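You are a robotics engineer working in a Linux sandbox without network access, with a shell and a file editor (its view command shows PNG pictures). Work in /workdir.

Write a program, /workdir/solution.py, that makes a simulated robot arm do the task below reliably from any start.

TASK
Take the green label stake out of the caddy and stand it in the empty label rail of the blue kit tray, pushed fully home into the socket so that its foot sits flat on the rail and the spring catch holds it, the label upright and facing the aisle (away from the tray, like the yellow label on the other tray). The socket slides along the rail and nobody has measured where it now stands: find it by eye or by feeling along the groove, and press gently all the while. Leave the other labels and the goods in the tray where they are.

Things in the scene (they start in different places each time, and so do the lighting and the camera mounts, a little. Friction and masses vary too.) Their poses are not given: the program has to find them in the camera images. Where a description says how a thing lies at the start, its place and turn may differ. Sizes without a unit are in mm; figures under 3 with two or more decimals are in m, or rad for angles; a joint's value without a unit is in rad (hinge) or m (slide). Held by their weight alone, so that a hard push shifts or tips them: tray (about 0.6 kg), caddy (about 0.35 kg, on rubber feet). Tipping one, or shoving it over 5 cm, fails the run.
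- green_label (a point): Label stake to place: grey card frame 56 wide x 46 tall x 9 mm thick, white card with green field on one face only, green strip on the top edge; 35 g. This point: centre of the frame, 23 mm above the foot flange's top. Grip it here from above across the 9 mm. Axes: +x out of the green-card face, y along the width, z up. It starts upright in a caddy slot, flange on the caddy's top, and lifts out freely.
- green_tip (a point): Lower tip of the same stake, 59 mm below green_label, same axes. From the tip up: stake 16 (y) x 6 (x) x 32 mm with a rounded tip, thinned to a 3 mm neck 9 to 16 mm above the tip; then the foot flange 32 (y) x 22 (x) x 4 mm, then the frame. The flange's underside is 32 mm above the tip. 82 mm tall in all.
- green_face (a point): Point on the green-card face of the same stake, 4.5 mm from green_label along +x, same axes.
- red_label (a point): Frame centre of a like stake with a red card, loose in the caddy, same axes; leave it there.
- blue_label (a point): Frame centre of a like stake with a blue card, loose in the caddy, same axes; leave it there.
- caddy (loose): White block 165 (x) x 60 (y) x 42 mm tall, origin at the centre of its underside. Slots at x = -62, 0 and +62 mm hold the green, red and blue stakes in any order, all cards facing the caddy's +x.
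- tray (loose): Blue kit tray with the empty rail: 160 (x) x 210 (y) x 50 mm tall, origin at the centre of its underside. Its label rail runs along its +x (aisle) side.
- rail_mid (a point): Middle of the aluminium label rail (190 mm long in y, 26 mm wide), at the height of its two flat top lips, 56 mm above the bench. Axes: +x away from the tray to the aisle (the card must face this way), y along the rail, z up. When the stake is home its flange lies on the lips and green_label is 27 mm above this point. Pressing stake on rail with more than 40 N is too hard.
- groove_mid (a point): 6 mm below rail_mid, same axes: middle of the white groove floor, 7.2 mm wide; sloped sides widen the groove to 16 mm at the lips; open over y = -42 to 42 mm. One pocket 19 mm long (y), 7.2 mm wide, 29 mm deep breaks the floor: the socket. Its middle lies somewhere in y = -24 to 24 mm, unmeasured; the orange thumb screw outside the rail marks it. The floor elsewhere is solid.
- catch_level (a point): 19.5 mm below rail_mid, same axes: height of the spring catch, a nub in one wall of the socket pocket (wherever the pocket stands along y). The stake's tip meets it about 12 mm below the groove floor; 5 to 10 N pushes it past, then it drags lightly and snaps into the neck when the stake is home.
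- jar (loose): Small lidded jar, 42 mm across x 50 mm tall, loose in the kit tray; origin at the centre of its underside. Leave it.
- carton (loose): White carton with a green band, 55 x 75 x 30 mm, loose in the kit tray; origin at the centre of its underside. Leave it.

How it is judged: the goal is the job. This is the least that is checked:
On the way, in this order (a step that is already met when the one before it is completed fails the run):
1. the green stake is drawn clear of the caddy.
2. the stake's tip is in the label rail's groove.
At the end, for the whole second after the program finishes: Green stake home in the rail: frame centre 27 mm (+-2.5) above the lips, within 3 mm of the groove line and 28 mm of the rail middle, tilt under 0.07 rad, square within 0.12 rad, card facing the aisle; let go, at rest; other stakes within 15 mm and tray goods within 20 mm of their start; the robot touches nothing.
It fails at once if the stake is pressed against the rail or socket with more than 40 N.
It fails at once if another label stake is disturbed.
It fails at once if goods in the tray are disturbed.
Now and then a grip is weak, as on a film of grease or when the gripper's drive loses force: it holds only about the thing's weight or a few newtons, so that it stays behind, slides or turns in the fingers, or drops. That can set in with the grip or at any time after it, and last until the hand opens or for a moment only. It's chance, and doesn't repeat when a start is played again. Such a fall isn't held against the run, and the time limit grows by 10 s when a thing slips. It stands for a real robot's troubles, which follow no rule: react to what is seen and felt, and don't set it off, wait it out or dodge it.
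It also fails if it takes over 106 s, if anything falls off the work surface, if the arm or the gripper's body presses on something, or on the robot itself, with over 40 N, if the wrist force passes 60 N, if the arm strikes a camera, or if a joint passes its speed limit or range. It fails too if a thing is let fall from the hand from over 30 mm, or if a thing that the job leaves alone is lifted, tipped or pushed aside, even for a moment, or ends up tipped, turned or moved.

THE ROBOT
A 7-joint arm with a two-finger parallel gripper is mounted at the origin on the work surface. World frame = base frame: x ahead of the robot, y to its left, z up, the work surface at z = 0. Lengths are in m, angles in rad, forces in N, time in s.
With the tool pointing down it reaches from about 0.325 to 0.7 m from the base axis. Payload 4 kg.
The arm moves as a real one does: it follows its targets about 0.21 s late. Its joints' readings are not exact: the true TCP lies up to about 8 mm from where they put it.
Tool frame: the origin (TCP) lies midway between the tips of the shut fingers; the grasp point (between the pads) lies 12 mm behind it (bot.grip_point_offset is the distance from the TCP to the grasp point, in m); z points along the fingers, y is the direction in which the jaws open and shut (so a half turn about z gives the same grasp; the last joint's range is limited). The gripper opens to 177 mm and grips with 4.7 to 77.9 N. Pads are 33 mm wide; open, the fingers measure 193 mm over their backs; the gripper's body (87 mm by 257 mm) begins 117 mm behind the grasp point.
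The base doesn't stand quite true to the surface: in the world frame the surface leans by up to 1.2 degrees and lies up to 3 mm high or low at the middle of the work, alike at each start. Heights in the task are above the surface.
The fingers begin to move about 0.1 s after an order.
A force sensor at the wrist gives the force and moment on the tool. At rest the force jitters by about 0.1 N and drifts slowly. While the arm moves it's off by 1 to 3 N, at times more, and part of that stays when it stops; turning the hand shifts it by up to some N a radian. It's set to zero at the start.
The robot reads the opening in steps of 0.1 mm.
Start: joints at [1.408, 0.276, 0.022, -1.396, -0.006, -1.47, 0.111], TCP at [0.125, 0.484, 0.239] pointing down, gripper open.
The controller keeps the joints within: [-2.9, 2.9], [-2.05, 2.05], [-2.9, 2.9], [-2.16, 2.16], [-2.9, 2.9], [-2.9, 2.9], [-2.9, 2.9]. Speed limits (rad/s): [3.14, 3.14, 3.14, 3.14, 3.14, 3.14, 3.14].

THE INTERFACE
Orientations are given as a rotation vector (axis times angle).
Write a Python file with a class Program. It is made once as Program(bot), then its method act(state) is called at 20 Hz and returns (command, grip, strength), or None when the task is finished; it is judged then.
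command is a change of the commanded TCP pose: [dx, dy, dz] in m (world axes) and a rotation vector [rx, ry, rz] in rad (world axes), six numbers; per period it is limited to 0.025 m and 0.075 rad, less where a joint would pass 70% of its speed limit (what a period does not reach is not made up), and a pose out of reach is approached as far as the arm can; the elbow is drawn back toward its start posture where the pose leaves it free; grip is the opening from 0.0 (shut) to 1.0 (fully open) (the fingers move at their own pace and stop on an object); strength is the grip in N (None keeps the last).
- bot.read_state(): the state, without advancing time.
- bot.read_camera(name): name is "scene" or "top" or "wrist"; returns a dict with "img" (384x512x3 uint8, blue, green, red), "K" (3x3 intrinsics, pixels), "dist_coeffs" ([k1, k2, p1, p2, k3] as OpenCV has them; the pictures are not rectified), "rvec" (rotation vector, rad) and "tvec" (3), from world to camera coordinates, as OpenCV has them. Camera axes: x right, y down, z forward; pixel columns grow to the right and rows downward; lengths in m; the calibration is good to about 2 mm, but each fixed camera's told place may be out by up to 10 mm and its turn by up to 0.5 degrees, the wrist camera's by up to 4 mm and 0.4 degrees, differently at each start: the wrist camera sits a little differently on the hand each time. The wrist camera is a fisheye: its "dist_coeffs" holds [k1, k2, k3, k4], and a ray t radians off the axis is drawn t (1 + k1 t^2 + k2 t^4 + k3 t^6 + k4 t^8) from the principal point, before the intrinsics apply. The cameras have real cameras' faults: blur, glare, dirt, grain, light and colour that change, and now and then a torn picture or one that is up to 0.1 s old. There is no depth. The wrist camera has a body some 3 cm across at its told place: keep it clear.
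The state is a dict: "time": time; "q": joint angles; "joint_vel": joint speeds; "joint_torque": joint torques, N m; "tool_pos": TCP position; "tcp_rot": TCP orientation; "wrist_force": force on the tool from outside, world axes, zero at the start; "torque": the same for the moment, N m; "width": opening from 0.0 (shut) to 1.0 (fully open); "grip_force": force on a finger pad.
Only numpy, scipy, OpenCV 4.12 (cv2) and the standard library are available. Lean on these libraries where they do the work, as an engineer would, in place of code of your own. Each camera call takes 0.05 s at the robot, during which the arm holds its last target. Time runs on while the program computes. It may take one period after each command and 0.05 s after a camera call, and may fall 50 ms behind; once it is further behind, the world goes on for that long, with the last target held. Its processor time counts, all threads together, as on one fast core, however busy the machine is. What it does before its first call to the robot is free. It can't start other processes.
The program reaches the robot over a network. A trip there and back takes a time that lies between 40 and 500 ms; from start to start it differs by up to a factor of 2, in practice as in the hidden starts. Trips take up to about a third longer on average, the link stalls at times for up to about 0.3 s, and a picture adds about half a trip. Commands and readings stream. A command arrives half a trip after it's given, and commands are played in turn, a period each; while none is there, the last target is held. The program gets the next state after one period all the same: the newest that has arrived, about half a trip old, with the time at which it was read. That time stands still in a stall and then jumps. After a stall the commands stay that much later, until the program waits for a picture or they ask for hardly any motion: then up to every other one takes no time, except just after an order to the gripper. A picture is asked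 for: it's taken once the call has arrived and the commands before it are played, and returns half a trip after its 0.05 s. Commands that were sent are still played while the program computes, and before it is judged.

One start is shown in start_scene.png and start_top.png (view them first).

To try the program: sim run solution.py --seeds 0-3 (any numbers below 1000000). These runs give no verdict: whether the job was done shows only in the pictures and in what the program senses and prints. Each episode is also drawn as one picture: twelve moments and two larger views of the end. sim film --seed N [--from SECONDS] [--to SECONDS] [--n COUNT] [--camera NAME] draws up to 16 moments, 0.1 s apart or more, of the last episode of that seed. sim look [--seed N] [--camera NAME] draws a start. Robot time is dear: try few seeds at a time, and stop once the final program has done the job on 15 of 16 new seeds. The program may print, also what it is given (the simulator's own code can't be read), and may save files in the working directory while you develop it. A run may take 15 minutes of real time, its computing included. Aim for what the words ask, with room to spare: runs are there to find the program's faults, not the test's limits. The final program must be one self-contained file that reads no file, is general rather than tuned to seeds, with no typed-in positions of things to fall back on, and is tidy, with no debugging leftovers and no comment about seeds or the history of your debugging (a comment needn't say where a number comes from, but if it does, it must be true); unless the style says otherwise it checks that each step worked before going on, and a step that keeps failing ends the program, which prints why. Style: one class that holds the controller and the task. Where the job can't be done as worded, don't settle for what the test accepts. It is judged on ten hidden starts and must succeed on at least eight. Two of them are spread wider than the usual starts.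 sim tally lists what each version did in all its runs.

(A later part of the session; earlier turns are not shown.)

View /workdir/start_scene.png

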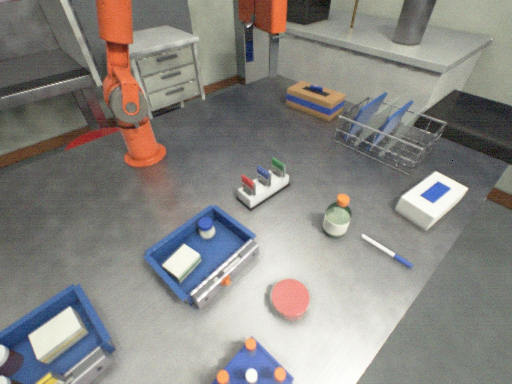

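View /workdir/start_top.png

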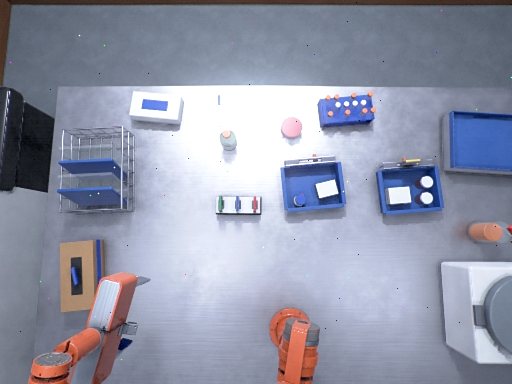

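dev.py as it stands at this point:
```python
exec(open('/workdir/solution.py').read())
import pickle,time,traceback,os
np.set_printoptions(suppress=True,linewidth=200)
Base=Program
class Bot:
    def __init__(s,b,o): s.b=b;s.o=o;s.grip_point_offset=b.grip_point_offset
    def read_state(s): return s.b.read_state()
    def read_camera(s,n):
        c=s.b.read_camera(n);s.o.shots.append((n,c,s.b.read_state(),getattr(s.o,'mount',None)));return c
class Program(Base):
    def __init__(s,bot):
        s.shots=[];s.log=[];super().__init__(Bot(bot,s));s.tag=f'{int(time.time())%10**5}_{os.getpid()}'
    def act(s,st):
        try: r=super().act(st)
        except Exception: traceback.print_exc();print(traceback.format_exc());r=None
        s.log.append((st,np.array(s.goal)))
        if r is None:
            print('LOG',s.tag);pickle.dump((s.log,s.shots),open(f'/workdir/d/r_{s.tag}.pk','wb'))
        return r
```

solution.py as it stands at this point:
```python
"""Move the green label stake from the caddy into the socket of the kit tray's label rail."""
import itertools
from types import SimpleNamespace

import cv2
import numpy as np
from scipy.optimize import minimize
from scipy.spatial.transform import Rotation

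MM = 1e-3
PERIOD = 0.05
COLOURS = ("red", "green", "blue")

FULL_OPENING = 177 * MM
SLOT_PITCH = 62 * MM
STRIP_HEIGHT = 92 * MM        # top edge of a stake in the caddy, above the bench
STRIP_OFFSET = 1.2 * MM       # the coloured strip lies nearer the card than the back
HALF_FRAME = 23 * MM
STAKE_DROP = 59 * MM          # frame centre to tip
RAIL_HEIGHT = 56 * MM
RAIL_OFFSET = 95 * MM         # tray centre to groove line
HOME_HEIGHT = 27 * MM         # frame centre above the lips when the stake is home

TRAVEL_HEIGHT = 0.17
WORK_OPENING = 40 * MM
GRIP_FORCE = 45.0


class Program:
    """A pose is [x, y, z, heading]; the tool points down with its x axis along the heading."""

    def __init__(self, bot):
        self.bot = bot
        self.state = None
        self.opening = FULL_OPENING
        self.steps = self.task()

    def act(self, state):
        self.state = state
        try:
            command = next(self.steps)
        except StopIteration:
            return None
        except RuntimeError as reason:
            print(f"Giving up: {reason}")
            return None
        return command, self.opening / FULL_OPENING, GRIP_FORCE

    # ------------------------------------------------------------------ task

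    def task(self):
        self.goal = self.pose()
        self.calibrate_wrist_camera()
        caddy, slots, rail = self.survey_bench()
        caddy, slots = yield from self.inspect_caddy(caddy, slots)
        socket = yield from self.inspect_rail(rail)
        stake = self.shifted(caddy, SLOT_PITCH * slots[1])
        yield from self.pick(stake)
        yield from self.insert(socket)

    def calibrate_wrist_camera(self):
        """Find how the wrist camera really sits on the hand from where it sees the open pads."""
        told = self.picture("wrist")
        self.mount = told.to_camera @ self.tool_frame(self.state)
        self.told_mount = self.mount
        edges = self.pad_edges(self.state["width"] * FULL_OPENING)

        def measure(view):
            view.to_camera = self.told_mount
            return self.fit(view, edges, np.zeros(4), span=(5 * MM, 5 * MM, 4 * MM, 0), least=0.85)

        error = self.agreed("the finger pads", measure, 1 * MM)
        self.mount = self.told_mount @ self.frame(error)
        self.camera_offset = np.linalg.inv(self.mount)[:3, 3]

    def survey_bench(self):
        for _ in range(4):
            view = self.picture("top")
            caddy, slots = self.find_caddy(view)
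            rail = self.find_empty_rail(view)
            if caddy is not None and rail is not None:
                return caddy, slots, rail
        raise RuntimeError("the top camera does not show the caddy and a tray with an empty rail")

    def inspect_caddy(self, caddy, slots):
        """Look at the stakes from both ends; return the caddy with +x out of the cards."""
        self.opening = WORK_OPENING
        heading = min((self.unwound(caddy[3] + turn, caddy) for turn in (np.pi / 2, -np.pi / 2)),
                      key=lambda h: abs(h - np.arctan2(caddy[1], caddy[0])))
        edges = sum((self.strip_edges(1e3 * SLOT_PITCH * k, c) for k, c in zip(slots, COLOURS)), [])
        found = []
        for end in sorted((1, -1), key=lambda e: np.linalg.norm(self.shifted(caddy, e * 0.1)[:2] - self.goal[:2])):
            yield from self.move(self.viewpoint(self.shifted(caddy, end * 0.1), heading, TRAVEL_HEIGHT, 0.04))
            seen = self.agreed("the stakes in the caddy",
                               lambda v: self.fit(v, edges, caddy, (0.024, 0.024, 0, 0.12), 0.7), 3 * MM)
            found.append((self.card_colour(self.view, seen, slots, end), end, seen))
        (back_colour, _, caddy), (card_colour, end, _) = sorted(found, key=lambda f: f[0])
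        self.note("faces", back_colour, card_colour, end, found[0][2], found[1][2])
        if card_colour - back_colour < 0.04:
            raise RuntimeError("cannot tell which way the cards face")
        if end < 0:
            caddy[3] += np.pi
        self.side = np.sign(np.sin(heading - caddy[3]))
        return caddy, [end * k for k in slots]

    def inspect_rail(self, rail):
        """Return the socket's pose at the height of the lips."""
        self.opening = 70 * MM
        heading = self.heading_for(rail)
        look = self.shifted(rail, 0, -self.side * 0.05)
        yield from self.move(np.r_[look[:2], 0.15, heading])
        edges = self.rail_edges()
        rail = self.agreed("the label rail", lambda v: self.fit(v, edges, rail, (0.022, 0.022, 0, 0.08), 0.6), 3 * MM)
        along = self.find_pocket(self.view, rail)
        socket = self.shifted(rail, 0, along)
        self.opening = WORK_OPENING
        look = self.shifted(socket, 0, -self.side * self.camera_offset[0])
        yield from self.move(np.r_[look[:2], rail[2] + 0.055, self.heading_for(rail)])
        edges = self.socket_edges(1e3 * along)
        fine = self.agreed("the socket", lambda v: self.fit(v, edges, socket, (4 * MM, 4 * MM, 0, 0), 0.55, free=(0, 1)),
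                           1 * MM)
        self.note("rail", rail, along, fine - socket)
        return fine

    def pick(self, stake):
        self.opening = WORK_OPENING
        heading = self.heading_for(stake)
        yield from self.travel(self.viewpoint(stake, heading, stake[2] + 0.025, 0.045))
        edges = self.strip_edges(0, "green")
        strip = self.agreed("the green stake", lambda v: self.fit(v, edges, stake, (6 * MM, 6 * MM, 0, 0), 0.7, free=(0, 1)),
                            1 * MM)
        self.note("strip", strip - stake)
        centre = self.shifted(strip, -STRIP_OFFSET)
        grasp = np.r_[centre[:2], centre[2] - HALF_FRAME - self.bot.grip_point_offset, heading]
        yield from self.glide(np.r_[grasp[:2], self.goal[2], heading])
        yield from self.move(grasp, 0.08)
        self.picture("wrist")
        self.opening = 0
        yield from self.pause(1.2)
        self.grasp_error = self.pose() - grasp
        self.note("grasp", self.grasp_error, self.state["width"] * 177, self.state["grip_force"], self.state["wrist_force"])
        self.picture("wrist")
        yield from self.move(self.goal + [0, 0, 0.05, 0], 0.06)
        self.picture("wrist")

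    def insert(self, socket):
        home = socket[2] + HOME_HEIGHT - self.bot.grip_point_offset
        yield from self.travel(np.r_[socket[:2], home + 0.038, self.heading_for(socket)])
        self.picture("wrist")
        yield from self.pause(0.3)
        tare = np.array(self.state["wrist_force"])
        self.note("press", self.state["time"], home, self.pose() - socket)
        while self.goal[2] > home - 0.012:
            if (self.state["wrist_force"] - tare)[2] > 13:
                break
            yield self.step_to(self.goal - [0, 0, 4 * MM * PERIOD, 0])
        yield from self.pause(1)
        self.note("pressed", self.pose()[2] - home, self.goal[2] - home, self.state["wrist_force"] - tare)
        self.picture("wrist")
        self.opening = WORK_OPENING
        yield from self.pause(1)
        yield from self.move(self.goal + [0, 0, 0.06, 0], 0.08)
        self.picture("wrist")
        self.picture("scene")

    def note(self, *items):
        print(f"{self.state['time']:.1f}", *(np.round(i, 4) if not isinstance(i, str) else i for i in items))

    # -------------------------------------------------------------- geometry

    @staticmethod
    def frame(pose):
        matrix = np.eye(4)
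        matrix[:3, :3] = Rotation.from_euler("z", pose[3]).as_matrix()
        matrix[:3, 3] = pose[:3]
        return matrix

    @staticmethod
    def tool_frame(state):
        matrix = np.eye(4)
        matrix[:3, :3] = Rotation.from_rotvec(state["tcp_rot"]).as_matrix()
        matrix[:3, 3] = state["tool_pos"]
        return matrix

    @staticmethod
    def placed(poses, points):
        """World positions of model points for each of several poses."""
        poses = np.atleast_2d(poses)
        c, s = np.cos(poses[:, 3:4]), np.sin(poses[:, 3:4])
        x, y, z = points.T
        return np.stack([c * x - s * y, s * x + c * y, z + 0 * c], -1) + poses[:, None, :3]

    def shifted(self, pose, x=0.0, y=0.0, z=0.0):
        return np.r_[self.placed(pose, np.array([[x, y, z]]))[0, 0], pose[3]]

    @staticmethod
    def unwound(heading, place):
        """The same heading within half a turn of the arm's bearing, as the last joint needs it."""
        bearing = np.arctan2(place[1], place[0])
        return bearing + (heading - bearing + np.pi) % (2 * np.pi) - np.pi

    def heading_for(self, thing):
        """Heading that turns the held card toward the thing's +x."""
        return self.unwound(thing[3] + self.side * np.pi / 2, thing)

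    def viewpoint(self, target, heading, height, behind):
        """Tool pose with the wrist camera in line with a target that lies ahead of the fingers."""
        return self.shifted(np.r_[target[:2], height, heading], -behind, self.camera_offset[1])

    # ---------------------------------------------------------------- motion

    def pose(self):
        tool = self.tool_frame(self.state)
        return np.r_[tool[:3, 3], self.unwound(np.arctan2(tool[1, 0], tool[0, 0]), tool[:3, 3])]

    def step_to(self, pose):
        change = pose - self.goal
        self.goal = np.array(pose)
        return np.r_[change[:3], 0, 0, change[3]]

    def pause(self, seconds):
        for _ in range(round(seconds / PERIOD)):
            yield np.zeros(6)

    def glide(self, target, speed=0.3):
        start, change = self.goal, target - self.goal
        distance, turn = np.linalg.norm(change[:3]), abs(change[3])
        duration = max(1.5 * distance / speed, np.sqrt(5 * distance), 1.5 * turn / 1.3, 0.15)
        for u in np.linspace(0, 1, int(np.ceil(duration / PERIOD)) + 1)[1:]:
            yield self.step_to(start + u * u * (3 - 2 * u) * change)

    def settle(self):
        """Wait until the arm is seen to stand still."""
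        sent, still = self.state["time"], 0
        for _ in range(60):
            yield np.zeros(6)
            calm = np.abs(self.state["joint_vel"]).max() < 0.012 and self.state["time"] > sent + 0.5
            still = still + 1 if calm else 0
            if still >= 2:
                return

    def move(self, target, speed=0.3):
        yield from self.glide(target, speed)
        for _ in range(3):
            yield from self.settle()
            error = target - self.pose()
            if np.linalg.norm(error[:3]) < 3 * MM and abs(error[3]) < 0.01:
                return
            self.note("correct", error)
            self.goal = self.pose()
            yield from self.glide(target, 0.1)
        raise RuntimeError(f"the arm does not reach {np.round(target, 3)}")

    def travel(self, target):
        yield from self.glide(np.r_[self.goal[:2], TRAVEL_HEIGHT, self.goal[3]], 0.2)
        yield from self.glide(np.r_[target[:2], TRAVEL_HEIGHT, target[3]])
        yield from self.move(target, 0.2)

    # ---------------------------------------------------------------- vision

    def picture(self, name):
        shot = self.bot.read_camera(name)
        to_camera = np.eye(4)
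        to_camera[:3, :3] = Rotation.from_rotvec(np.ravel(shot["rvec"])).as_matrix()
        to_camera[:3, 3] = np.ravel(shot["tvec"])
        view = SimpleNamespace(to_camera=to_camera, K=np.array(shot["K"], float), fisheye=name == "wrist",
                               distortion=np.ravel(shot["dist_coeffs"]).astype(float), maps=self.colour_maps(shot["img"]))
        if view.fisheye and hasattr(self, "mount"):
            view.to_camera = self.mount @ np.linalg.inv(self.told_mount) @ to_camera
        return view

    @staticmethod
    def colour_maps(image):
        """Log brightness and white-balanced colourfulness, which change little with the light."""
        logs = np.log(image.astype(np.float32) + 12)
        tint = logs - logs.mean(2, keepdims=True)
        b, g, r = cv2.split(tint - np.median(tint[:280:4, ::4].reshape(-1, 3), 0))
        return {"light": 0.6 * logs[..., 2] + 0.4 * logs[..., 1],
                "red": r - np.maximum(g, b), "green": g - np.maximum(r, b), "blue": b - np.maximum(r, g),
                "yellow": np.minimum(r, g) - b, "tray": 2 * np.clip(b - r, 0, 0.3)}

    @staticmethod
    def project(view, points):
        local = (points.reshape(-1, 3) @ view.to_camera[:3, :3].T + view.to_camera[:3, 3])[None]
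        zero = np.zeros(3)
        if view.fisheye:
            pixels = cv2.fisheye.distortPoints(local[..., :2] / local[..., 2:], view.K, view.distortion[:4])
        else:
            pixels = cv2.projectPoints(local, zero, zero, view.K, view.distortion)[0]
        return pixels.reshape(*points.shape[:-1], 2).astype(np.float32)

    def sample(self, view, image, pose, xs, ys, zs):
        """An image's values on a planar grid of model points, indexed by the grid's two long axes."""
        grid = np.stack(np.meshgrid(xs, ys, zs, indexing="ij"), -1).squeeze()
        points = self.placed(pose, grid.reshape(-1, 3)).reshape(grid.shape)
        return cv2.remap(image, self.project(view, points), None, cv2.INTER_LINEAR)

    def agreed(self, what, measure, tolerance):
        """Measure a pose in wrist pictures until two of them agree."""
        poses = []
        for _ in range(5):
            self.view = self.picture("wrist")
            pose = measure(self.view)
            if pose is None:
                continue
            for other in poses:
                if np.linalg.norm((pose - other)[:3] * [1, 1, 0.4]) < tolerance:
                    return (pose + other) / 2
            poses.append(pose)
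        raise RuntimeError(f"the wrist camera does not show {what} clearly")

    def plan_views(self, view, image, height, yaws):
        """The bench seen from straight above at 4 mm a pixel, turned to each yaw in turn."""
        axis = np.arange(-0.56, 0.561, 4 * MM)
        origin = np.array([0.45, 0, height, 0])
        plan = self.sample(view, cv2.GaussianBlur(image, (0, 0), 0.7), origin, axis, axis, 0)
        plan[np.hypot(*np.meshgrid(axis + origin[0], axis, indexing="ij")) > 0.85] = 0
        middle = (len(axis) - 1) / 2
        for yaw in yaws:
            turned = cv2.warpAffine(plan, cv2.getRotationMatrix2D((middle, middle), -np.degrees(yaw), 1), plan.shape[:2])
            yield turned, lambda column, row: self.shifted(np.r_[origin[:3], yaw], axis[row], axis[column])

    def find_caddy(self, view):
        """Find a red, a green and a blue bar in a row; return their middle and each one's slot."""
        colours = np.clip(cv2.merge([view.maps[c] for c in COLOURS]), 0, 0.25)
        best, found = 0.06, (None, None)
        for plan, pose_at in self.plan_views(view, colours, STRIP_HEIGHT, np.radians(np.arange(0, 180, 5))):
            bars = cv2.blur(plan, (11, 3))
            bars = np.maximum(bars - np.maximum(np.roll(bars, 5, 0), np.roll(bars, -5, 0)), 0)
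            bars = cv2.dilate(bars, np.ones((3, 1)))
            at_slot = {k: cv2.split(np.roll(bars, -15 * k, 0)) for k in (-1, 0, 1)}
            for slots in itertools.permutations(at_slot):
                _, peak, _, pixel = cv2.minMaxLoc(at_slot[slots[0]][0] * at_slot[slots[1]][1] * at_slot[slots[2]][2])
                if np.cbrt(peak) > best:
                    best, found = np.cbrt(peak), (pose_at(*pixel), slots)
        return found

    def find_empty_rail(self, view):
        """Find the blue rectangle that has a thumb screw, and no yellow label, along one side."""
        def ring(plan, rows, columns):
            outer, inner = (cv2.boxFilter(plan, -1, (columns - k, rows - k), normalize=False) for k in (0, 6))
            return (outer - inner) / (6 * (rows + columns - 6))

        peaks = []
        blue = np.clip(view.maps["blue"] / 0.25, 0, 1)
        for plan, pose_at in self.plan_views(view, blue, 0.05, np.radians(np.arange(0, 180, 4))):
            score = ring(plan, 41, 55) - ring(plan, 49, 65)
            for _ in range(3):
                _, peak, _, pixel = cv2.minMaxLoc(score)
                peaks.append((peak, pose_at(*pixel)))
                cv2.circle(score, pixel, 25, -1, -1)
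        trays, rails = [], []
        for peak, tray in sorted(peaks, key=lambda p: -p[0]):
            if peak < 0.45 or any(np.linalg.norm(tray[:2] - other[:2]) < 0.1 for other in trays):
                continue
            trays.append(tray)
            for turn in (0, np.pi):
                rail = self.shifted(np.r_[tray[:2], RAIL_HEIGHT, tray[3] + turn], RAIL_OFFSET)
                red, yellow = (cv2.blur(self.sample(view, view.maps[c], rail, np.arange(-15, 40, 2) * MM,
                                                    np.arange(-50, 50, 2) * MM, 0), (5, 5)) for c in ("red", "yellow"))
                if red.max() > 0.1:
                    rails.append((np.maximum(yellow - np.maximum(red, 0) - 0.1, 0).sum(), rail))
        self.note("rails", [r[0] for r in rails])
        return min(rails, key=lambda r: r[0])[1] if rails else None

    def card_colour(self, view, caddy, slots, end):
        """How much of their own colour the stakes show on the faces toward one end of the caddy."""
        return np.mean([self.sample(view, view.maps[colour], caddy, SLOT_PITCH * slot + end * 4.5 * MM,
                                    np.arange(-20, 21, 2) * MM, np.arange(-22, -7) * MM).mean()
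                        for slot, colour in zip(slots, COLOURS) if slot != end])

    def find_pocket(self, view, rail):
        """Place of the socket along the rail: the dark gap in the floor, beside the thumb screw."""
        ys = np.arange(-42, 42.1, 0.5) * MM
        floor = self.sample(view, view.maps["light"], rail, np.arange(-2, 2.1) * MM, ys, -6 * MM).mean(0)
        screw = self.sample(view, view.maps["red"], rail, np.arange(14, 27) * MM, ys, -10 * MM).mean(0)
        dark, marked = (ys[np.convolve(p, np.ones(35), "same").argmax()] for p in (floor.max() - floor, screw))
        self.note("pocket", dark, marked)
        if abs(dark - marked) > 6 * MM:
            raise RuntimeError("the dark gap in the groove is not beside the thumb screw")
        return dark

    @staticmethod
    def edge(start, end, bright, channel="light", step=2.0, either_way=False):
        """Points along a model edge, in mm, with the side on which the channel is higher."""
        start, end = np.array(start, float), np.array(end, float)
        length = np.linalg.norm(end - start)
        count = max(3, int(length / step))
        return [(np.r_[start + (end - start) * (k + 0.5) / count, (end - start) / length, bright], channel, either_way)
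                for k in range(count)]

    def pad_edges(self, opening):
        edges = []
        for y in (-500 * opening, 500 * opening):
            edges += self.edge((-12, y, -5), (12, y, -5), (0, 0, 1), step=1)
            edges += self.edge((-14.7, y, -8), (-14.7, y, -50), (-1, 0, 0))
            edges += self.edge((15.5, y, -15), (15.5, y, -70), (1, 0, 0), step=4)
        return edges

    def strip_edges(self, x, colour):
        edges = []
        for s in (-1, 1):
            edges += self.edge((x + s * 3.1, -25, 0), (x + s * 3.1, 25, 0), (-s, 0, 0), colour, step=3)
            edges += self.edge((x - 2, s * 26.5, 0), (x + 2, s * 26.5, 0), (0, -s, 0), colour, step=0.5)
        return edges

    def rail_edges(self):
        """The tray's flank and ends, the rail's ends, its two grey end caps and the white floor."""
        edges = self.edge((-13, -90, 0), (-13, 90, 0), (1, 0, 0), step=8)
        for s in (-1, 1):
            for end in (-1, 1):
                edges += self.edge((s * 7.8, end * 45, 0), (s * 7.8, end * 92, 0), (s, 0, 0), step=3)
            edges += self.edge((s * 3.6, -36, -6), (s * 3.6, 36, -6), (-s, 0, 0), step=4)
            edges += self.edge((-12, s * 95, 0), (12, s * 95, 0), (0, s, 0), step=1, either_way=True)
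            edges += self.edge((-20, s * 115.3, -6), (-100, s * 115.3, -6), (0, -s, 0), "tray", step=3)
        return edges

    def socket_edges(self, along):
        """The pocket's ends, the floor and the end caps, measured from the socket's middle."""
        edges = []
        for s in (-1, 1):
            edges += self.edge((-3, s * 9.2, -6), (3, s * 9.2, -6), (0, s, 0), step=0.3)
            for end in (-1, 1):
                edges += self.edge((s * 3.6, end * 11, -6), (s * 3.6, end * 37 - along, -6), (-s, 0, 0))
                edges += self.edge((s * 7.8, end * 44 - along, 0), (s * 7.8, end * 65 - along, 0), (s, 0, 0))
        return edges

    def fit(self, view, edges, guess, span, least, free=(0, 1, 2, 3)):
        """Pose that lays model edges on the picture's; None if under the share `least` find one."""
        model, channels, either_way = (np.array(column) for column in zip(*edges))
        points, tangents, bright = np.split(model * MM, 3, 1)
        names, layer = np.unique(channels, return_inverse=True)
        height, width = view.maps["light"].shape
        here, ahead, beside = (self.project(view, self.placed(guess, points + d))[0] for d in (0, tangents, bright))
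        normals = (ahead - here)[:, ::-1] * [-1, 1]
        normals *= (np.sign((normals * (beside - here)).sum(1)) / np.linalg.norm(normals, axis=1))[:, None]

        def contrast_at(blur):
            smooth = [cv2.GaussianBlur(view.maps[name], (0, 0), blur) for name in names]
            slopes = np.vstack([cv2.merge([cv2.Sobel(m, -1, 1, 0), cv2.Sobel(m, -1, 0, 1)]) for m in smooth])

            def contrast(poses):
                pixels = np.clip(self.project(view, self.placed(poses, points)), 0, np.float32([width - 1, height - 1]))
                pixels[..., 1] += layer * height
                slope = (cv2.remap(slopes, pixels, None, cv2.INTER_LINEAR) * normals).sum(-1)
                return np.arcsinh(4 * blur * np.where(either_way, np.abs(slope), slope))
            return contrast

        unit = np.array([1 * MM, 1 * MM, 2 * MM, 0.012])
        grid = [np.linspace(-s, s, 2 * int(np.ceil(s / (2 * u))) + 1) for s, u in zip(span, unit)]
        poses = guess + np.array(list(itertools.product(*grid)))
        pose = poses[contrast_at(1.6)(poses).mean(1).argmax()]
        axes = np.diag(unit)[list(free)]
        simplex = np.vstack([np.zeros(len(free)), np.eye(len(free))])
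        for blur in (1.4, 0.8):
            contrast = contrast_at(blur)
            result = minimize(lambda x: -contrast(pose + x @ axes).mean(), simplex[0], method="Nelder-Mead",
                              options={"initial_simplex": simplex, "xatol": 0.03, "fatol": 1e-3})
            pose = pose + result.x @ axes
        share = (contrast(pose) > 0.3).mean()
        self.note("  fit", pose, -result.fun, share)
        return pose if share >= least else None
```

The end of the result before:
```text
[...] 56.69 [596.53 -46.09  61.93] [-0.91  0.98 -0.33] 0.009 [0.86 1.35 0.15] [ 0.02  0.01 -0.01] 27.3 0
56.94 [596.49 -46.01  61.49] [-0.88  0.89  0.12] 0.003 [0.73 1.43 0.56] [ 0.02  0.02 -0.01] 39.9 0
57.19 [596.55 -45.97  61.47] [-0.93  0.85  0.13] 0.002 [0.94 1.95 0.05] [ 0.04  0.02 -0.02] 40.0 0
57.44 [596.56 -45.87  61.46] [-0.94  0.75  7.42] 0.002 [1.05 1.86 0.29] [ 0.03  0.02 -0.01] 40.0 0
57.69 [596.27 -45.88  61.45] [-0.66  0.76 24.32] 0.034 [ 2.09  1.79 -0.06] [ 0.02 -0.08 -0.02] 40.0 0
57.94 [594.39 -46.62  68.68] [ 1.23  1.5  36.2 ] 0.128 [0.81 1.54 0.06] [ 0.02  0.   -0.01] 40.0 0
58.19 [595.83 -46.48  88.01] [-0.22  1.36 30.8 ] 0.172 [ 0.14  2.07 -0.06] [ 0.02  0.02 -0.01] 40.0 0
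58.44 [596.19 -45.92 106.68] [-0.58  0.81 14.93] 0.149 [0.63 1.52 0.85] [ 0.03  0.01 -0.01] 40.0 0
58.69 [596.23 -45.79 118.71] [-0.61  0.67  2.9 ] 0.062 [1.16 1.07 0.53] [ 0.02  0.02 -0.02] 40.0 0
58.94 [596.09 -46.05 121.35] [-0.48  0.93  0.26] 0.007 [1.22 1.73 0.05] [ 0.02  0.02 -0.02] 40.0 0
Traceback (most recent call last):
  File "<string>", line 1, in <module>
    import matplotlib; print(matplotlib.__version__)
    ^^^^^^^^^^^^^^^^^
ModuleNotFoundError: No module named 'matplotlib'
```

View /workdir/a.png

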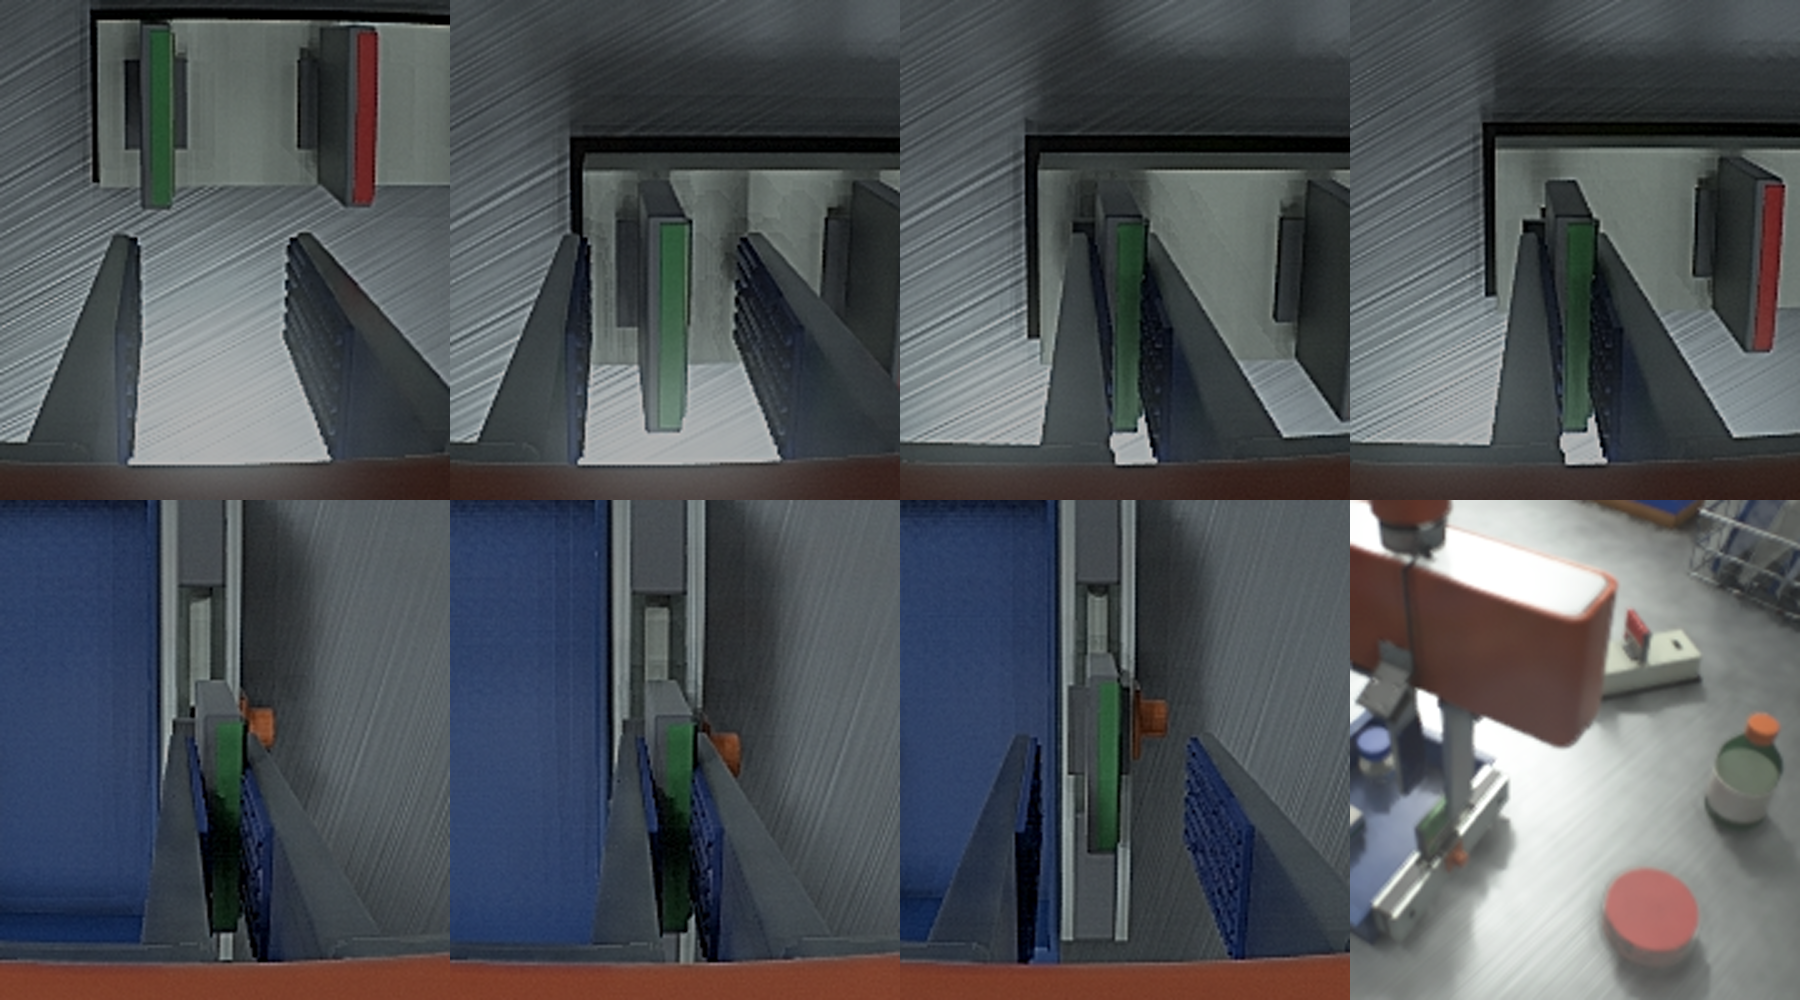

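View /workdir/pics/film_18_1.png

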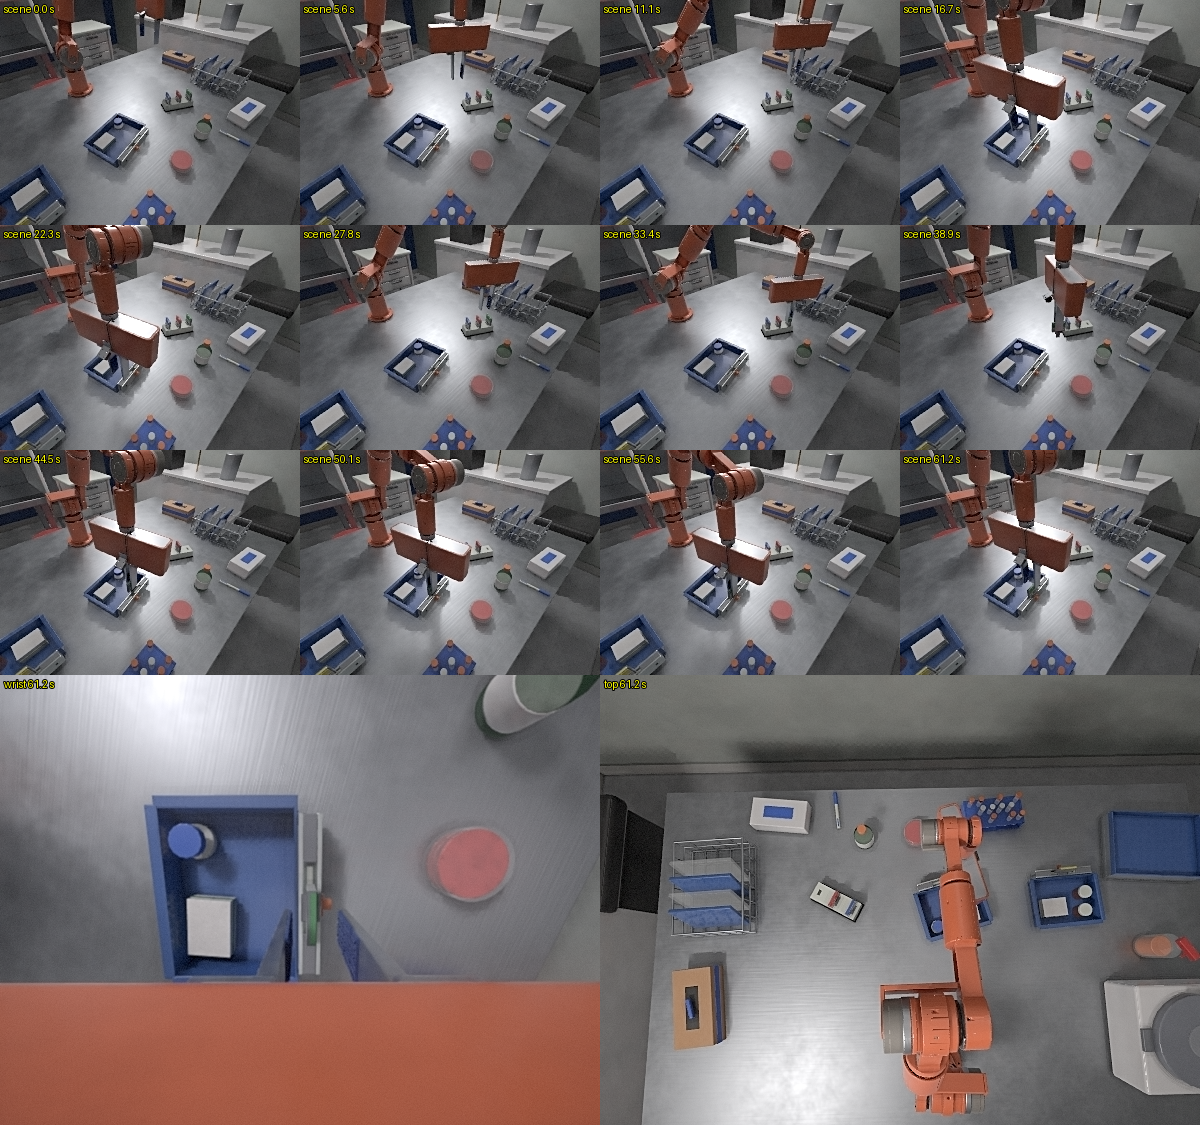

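```bash
cd /workdir; python3 - <<'E'
s=open('solution.py').read()
def between(a,b,new):
    global s
    i=s.index(a);j=s.index(b,i);s=s[:i]+new+s[j:]
def rep(a,b):
    global s
    assert s.count(a)==1,a
    s=s.replace(a,b)
rep('TRAVEL_HEIGHT = 0.17\n','TRAVEL_HEIGHT = 0.175\n')
rep('GRIP_FORCE = 45.0\n','''GRIP_FORCE = 45.0
TOUCH_FORCE = 4.0
SEAT_FORCE = 13.0             # more than the spring catch can resist
''')
rep('''        self.state = None
        self.opening''','''        self.state = None
        self.history = deque(maxlen=4)
        self.opening''')
rep('import itertools\n','import itertools\nfrom collections import deque\n')
rep('''        self.state = state
        try:''','''        self.state = state
        if not self.history or state["time"] > self.history[-1]["time"]:
            self.history.append(state)
        try:''')
between('        socket = yield from self.inspect_rail','    def calibrate_wrist','''        rail, socket = yield from self.inspect_rail(rail)
        stake = self.shifted(caddy, SLOT_PITCH * slots[1])
        for _ in range(4):
            if (yield from self.draw(stake)):
                break
        else:
            raise RuntimeError("the stake keeps slipping out of the fingers at the caddy")
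        seated = yield from self.insert(socket)
        for _ in range(4):
            yield from self.release()
            strip, error = yield from self.check_label(rail, socket)
            if seated and np.all(np.abs(error) < [3 * MM, 4.5 * MM, 4.5 * MM]):
                print("The green label is home in the rail.")
                return
            yield from self.grasp(strip)
            seated = yield from self.seat(socket)
        yield from self.release()
        raise RuntimeError("the stake does not go home in the socket")

''')
between('    def inspect_rail','    def note','''    def locate_rail(self, rail):
        self.opening = 70 * MM
        look = self.shifted(rail, 0, -self.side * 0.05)
        yield from self.move(np.r_[look[:2], 0.15, self.heading_for(rail)])
        edges = self.rail_edges()
        return self.agreed("the label rail", lambda v: self.fit(v, edges, rail, (0.022, 0.022, 0, 0.08), 0.55), 3 * MM)

    def inspect_rail(self, rail):
        """Return the poses of the rail's middle and of the socket, at the height of the lips."""
        rail = yield from self.locate_rail(rail)
        along = self.find_pocket(self.view, rail)
        socket = self.shifted(rail, 0, along)
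        self.opening = WORK_OPENING
        look = self.shifted(socket, 0, -self.side * self.camera_offset[0])
        yield from self.move(np.r_[look[:2], rail[2] + 0.055, self.heading_for(rail)])
        edges = self.socket_edges(1e3 * along)
        fine = self.agreed("the socket", lambda v: self.fit(v, edges, socket, (4 * MM, 4 * MM, 0, 0), 0.55, free=(0, 1)),
                           1 * MM)
        self.note("rail", rail, along, fine - socket)
        return rail, fine

    def draw(self, stake):
        """Grip the stake in the caddy and lift it partway; put it back if the grip does not hold."""
        self.opening = WORK_OPENING
        yield from self.travel(self.viewpoint(stake, self.heading_for(stake), stake[2] + 0.025, 0.045))
        edges = self.strip_edges(0, "green")
        strip = self.agreed("the green stake in the caddy",
                            lambda v: self.fit(v, edges, stake, (6 * MM, 6 * MM, 0, 0), 0.7, free=(0, 1)), 1 * MM)
        self.note("strip", strip - stake)
        yield from self.grasp(strip)
        seat_height = self.goal[2]
        yield from self.glide(self.goal + [0, 0, 20 * MM, 0], 0.06)
        yield from self.pause(0.3)
        shift = self.shift_in_hand()
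        if shift is not None and np.abs(shift).max() < 3.5 * MM and self.state["grip_force"] > GRIP_FORCE / 2:
            return True
        print("The grip does not hold: gripping again.")
        yield from self.settle()
        yield from self.press(seat_height, TOUCH_FORCE, self.state["wrist_force"][2])
        yield from self.release()
        return False

    def grasp(self, strip):
        """Close on the middle of the frame under a top strip."""
        self.opening = WORK_OPENING
        centre = self.shifted(strip, -STRIP_OFFSET, 0, -HALF_FRAME)
        target = np.r_[centre[:2], centre[2] - self.bot.grip_point_offset, self.heading_for(strip)]
        yield from self.glide(np.r_[target[:2], self.goal[2], target[3]])
        yield from self.move(target, 0.08)
        yield from self.glide(self.goal + target - self.pose())
        self.opening = 0
        yield from self.wait_for_fingers(lambda width: width < 11 * MM)
        self.note("grasp", self.pose() - target, self.state["width"] * 177, self.state["grip_force"], self.state["wrist_force"])

    def release(self):
        self.opening = WORK_OPENING
        yield from self.wait_for_fingers(lambda width: width > 25 * MM)
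        yield from self.glide(self.goal + [0, 0, 0.06, 0], 0.12)

    def home_height(self, socket):
        """Height of the tool when a stake gripped at its middle is home."""
        return socket[2] + HOME_HEIGHT - self.bot.grip_point_offset

    def insert(self, socket):
        """Carry the stake to the socket, feel its tip into the pocket and push it home."""
        home = self.home_height(socket)
        above = np.r_[socket[:2], home + 0.045, self.heading_for(socket)]
        yield from self.travel(above)
        shift = self.shift_in_hand()
        if shift is None:
            return False
        at_lips = self.shifted(np.r_[above[:2], home + STAKE_LENGTH + 1 * MM, above[3]], -shift[0], 0, -shift[1])
        at_lips += self.goal - self.pose()
        for offset in np.array([0, 4, -4, 8, -8, 13, -13]) * MM:
            yield from self.glide(self.shifted(np.r_[at_lips[:2], max(at_lips[2], self.goal[2]), at_lips[3]], offset))
            yield from self.move(self.shifted(at_lips, offset), 0.05)
            self.tare = self.state["wrist_force"][2]
            self.note("press", home, self.pose() - socket)
            yield from self.press(at_lips[2] - 15 * MM, TOUCH_FORCE, self.tare)
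            if self.pose()[2] < at_lips[2] - 12 * MM:
                return (yield from self.seat(socket))
            yield from self.glide(self.shifted(at_lips, offset), 0.05)
        raise RuntimeError("the stake's tip does not find the socket")

    def seat(self, socket):
        """Push until the stake stops; should it slide in the grip, the fingertips meet its flange."""
        stopped = yield from self.press(self.home_height(socket) - 17 * MM, SEAT_FORCE, self.tare)
        yield from self.pause(0.3)
        self.note("pressed", stopped, self.pose()[2] - self.home_height(socket), self.goal[2] - self.pose()[2], self.state["wrist_force"], self.tare)
        yield from self.glide(np.r_[self.goal[:2], self.pose()[2] - 0.5 * MM, self.goal[3]])
        return stopped

    def check_label(self, rail, socket):
        """Return the stake's top strip and how far it is from home: across, along and above the rail."""
        seen = yield from self.locate_rail(rail)
        along = (np.linalg.inv(self.frame(rail)) @ np.r_[socket[:3], 1])[1]
        home = self.shifted(np.r_[seen[:2], rail[2], seen[3]], STRIP_OFFSET, along, HOME_HEIGHT + HALF_FRAME)
        edges = self.strip_edges(0, "green")
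        strip = self.agreed("the green stake in the rail",
                            lambda v: self.fit(v, edges, home + [0, 0, 6 * MM, 0], (0.012, 0.02, 0.012, 0), 0.7), 2 * MM)
        error = (np.linalg.inv(self.frame(home)) @ np.r_[strip[:3], 1])[:3]
        self.note("label", error, strip[3] - home[3], seen - rail)
        return strip, error

    def shift_in_hand(self):
        """How far the stake is from where it was meant to be held: along the tool's x, and upward."""
        edges = self.strip_edges(0, "green")
        for _ in range(2):
            view = self.picture("wrist")
            view.to_camera = self.mount @ np.diag([1.0, -1, -1, 1])
            meant = np.array([0, -self.side * STRIP_OFFSET, HALF_FRAME + self.bot.grip_point_offset, -self.side * np.pi / 2])
            strip = self.fit(view, edges, meant - [0, 0, 12 * MM, 0], (8 * MM, 0, 20 * MM, 0), 0.7, free=(0, 1, 2))
            self.state = self.bot.read_state()
            if strip is not None and self.state["width"] * FULL_OPENING > 6 * MM:
                self.note("inhand", strip - meant, self.state["grip_force"])
                return (strip - meant)[[0, 2]]
        return None

''')
rep('STAKE_DROP = 59 * MM          # frame centre to tip','STAKE_LENGTH = 32 * MM        # flange to tip')
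between('    def settle','    def move','''    def settle(self):
        """Wait until the tool is seen to stand still."""
        for waited in range(60):
            yield np.zeros(6)
            first, last = self.history[0], self.history[-1]
            speed = np.linalg.norm(last["tool_pos"] - first["tool_pos"]) / max(last["time"] - first["time"], PERIOD)
            arrived = np.linalg.norm(self.goal - self.pose()) < 8 * MM
            if speed < 4 * MM and waited >= (8 if arrived else 30):
                return

    def wait_for_fingers(self, done):
        for _ in range(60):
            yield np.zeros(6)
            if done(self.state["width"] * FULL_OPENING):
                return
        raise RuntimeError("the fingers do not move as ordered")

    def press(self, height, force, tare):
        """Go down to a height, or return True on meeting a force.

        The arm gives like a spring, so keeping the command only a little ahead of
        the tool bounds the force however late the readings come."""
        while self.goal[2] > height:
            lead = self.pose()[2] - self.goal[2]
            if self.state["wrist_force"][2] - tare > force or lead > 7 * MM:
                return True
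            yield self.step_to(self.goal - [0, 0, (10 if lead < 3 * MM else 1.5) * MM * PERIOD, 0])
        return False

''')
open('solution.py','w').write(s)
E
sim run dev.py --seeds 2-5 | grep -v "  fit.* \(1.0\|0.9[0-9]*\)$"
```

```text
seed 2: ran (37.36 s, 0.96 s of it while the program computed)
  peaks (forces smoothed over 0.04 s; joint_speed as a share of its limit): {'wrist_N': 14.11, 'joint_speed': 0.53}
  printed:
    Traceback (most recent call last):
      File "/workdir/dev.py", line 14, in act
        try: r=super().act(st)
               ~~~~~~~~~~~^^^^
      File "<string>", line 47, in act
      File "<string>", line 69, in task
      File "<string>", line 206, in insert
      File "<string>", line 214, in seat
      File "<string>", line 245, in note
      File "<string>", line 245, in <genexpr>
    numpy._core._exceptions._UFuncOutputCastingError: Cannot cast ufunc 'multiply' output from dtype('float64') to dtype('bool') with casting rule 'same_kind'
    0.0 rails [ 0.     18.9889]
    9.1 faces -0.0117 0.2813 -1 [0.5231 0.217  0.0908 1.8527] [0.5244 0.2187 0.0934 1.8559]
    12.7 pocket 0.005 0.0045
    15.6 rail [ 0.5868 -0.0782  0.0519  6.0429] 0.005 [ 0.0001 -0.0004  0.      0.    ]
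    20.3 strip [0.0014 0.0011 0.     0.    ]
    24.6 grasp [ 0.     -0.0003 -0.0004 -0.0008] 8.872 44.9522 [-1.8095  2.1488 -0.17  ]
    26.1 inhand [-0.0012 -0.0009 -0.003   0.    ] 44.9197
    30.1 inhand [-0.0024 -0.0011 -0.0053  0.    ] 44.9198
    31.4 press 0.0674 [ 0.0018  0.0022  0.0548 -4.7131]
    Traceback (most recent call last):
      File "/workdir/dev.py", line 14, in act
        try: r=super().act(st)
               ~~~~~~~~~~~^^^^
      File "<string>", line 47, in act
      File "<string>", line 69, in task
      File "<string>", line 206, in insert
      File "<string>", line 214, in seat
      File "<string>", line 245, in note
      File "<string>", line 245, in <genexpr>
    numpy._core._exceptions._UFuncOutputCastingError: Cannot cast ufunc 'multiply' output from dtype('float64') to dtype('bool') with casting rule 'same_kind'
    
    LOG 27418_11945
seed 3: ran (52.38 s, 0.99 s of it while the program computed)
  peaks (forces smoothed over 0.04 s; joint_speed as a share of its limit): {'wrist_N': 16.23, 'joint_speed': 0.54}
  printed:
    Traceback (most recent call last):
      File "/workdir/dev.py", line 14, in act
        try: r=super().act(st)
               ~~~~~~~~~~~^^^^
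      File "<string>", line 47, in act
      File "<string>", line 69, in task
      File "<string>", line 206, in insert
      File "<string>", line 214, in seat
      File "<string>", line 245, in note
      File "<string>", line 245, in <genexpr>
    numpy._core._exceptions._UFuncOutputCastingError: Cannot cast ufunc 'multiply' output from dtype('float64') to dtype('bool') with casting rule 'same_kind'
    0.0 rails [ 0.     12.8898]
    7.8 faces -0.0232 0.193 -1 [0.5094 0.2198 0.089  1.5227] [0.5101 0.2204 0.0943 1.525 ]
    11.6 pocket -0.019 -0.019
    14.0 rail [ 0.5887 -0.1034  0.0537  0.0569] -0.019 [ 0.0003 -0.0005  0.      0.    ]
    19.2 strip [0.0006 0.0006 0.     0.    ]
    23.1 grasp [ 0.0001 -0.0002 -0.0005 -0.0004] 8.872 44.8775 [0.0449 0.3437 0.3594]
    24.3 inhand [-0.0009 -0.0015 -0.0022  0.    ] 12.852
    The grip does not hold: gripping again.
    32.1 strip [ 0.0008 -0.0013  0.      0.    ]
    35.9 grasp [0.0005 0.0006 0.     0.001 ] 8.872 45.2612 [1.7622 3.2391 0.6502]
    37.2 inhand [-0.0004 -0.0014  0.0001  0.    ] 44.8097
    42.2 inhand [-0.0008 -0.0015 -0.0006  0.    ] 44.8091
    43.4 press 0.0692 [0.0005 0.0007 0.0496 1.5704]
    Traceback (most recent call last):
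      File "/workdir/dev.py", line 14, in act
        try: r=super().act(st)
               ~~~~~~~~~~~^^^^
      File "<string>", line 47, in act
      File "<string>", line 69, in task
      File "<string>", line 206, in insert
      File "<string>", line 214, in seat
      File "<string>", line 245, in note
      File "<string>", line 245, in <genexpr>
    numpy._core._exceptions._UFuncOutputCastingError: Cannot cast ufunc 'multiply' output from dtype('float64') to dtype('bool') with casting rule 'same_kind'
    
    LOG 27418_11944
seed 4: ran (40.27 s, 0.88 s of it while the program computed)
  peaks (forces smoothed over 0.04 s; joint_speed as a share of its limit): {'wrist_N': 15.44, 'joint_speed': 0.34}
  printed:
    Traceback (most recent call last):
      File "/workdir/dev.py", line 14, in act
        try: r=super().act(st)
               ~~~~~~~~~~~^^^^
      File "<string>", line 47, in act
      File "<string>", line 69, in task
      File "<string>", line 206, in insert
      File "<string>", line 214, in seat
      File "<string>", line 245, in note
      File "<string>", line 245, in <genexpr>
    numpy._core._exceptions._UFuncOutputCastingError: Cannot cast ufunc 'multiply' output from dtype('float64') to dtype('bool') with casting rule 'same_kind'
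    0.0 rails [ 0.     26.9757]
    7.8 faces -0.0387 0.1423 -1 [0.604  0.2881 0.0906 1.963 ] [0.6055 0.2893 0.0945 1.968 ]
    11.9 pocket 0.0055 0.0045
    14.2 rail [ 0.6204 -0.2047  0.0524  6.0302] 0.0055 [0.0002 0.     0.     0.    ]
    20.0 strip [0.0003 0.0001 0.     0.    ]
    23.8 grasp [-0.0001  0.0001 -0.0002 -0.0004] 8.872 45.0488 [-1.5064  5.9725  0.0059]
    25.1 inhand [-0.0002 -0.0011  0.0012  0.    ] 44.7962
    30.4 inhand [-0.0002 -0.0008  0.0011  0.    ] 44.7962
    31.6 press 0.0679 [ 0.0004  0.0001  0.0479 -4.7133]
    Traceback (most recent call last):
      File "/workdir/dev.py", line 14, in act
        try: r=super().act(st)
               ~~~~~~~~~~~^^^^
      File "<string>", line 47, in act
      File "<string>", line 69, in task
      File "<string>", line 206, in insert
      File "<string>", line 214, in seat
      File "<string>", line 245, in note
      File "<string>", line 245, in <genexpr>
    numpy._core._exceptions._UFuncOutputCastingError: Cannot cast ufunc 'multiply' output from dtype('float64') to dtype('bool') with casting rule 'same_kind'
    
    LOG 27418_11946
seed 5: ran (76.19 s, 0.87 s of it while the program computed)
  peaks (forces smoothed over 0.04 s; joint_speed as a share of its limit): {'wrist_N': 1.83, 'joint_speed': 0.58}
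  printed:
    0.0 rails [ 0.     20.8605]
    8.1 faces -0.0196 0.215 -1 [0.4777 0.3553 0.0906 1.4923] [0.479  0.357  0.0875 1.4899]
    12.2 pocket -0.021 -0.021
    15.0 rail [ 0.5307 -0.0358  0.0529  6.1583] -0.021 [ 0.0003 -0.0009  0.      0.    ]
    20.7 strip [0.0011 0.0004 0.     0.    ]
    25.0 grasp [ 0.0002  0.0003 -0.0002 -0.0002] 8.872 44.9655 [ 2.9094  2.6208 -1.1857]
    25.8   fit [ 0.0006 -0.0012  0.0431 -1.5708] 1.4558 0.875
    26.4 inhand [ 0.0006 -0.      0.0086  0.    ] 44.8284
    The grip does not hold: gripping again.
    34.8 strip [ 0.0003 -0.0006  0.      0.    ]
    39.1 grasp [ 0.0002 -0.0002 -0.0002  0.0001] 8.872 44.8604 [ 2.3409 -0.2939  0.6291]
    39.9   fit [ 0.0009 -0.0011  0.0439 -1.5708] 1.4025 0.8542
    40.5 inhand [0.0009 0.0001 0.0094 0.    ] 44.9375
    The grip does not hold: gripping again.
    49.0 strip [ 0.0001 -0.0027  0.      0.    ]
    53.3 grasp [ 0.0004  0.0003 -0.0001  0.0004] 8.872 45.0301 [ 2.6557  2.8268 -0.8995]
    54.1   fit [ 0.0009 -0.0011  0.0436 -1.5708] 1.4237 0.8542
    54.7 inhand [0.0009 0.0001 0.0091 0.    ] 44.8925
    The grip does not hold: gripping again.
    63.0 strip [-0.0001 -0.0043  0.      0.    ]
    67.3 grasp [ 0.0002 -0.0002 -0.0002  0.0002] 8.872 44.8539 [ 2.2934  0.1407 -0.2541]
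    68.2   fit [ 0.0009 -0.0012  0.0437 -1.5708] 1.4266 0.875
    68.8 inhand [0.0009 0.     0.0092 0.    ] 44.9715
    The grip does not hold: gripping again.
    Giving up: the stake keeps slipping out of the fingers at the caddy
    LOG 27418_11948
seed 2 drawn, picture: /workdir/pics/film_22_2.png
seed 3 drawn, picture: /workdir/pics/film_22_3.png
seed 4 drawn, picture: /workdir/pics/film_22_4.png
seed 5 drawn, picture: /workdir/pics/film_22_5.png
4 run
```

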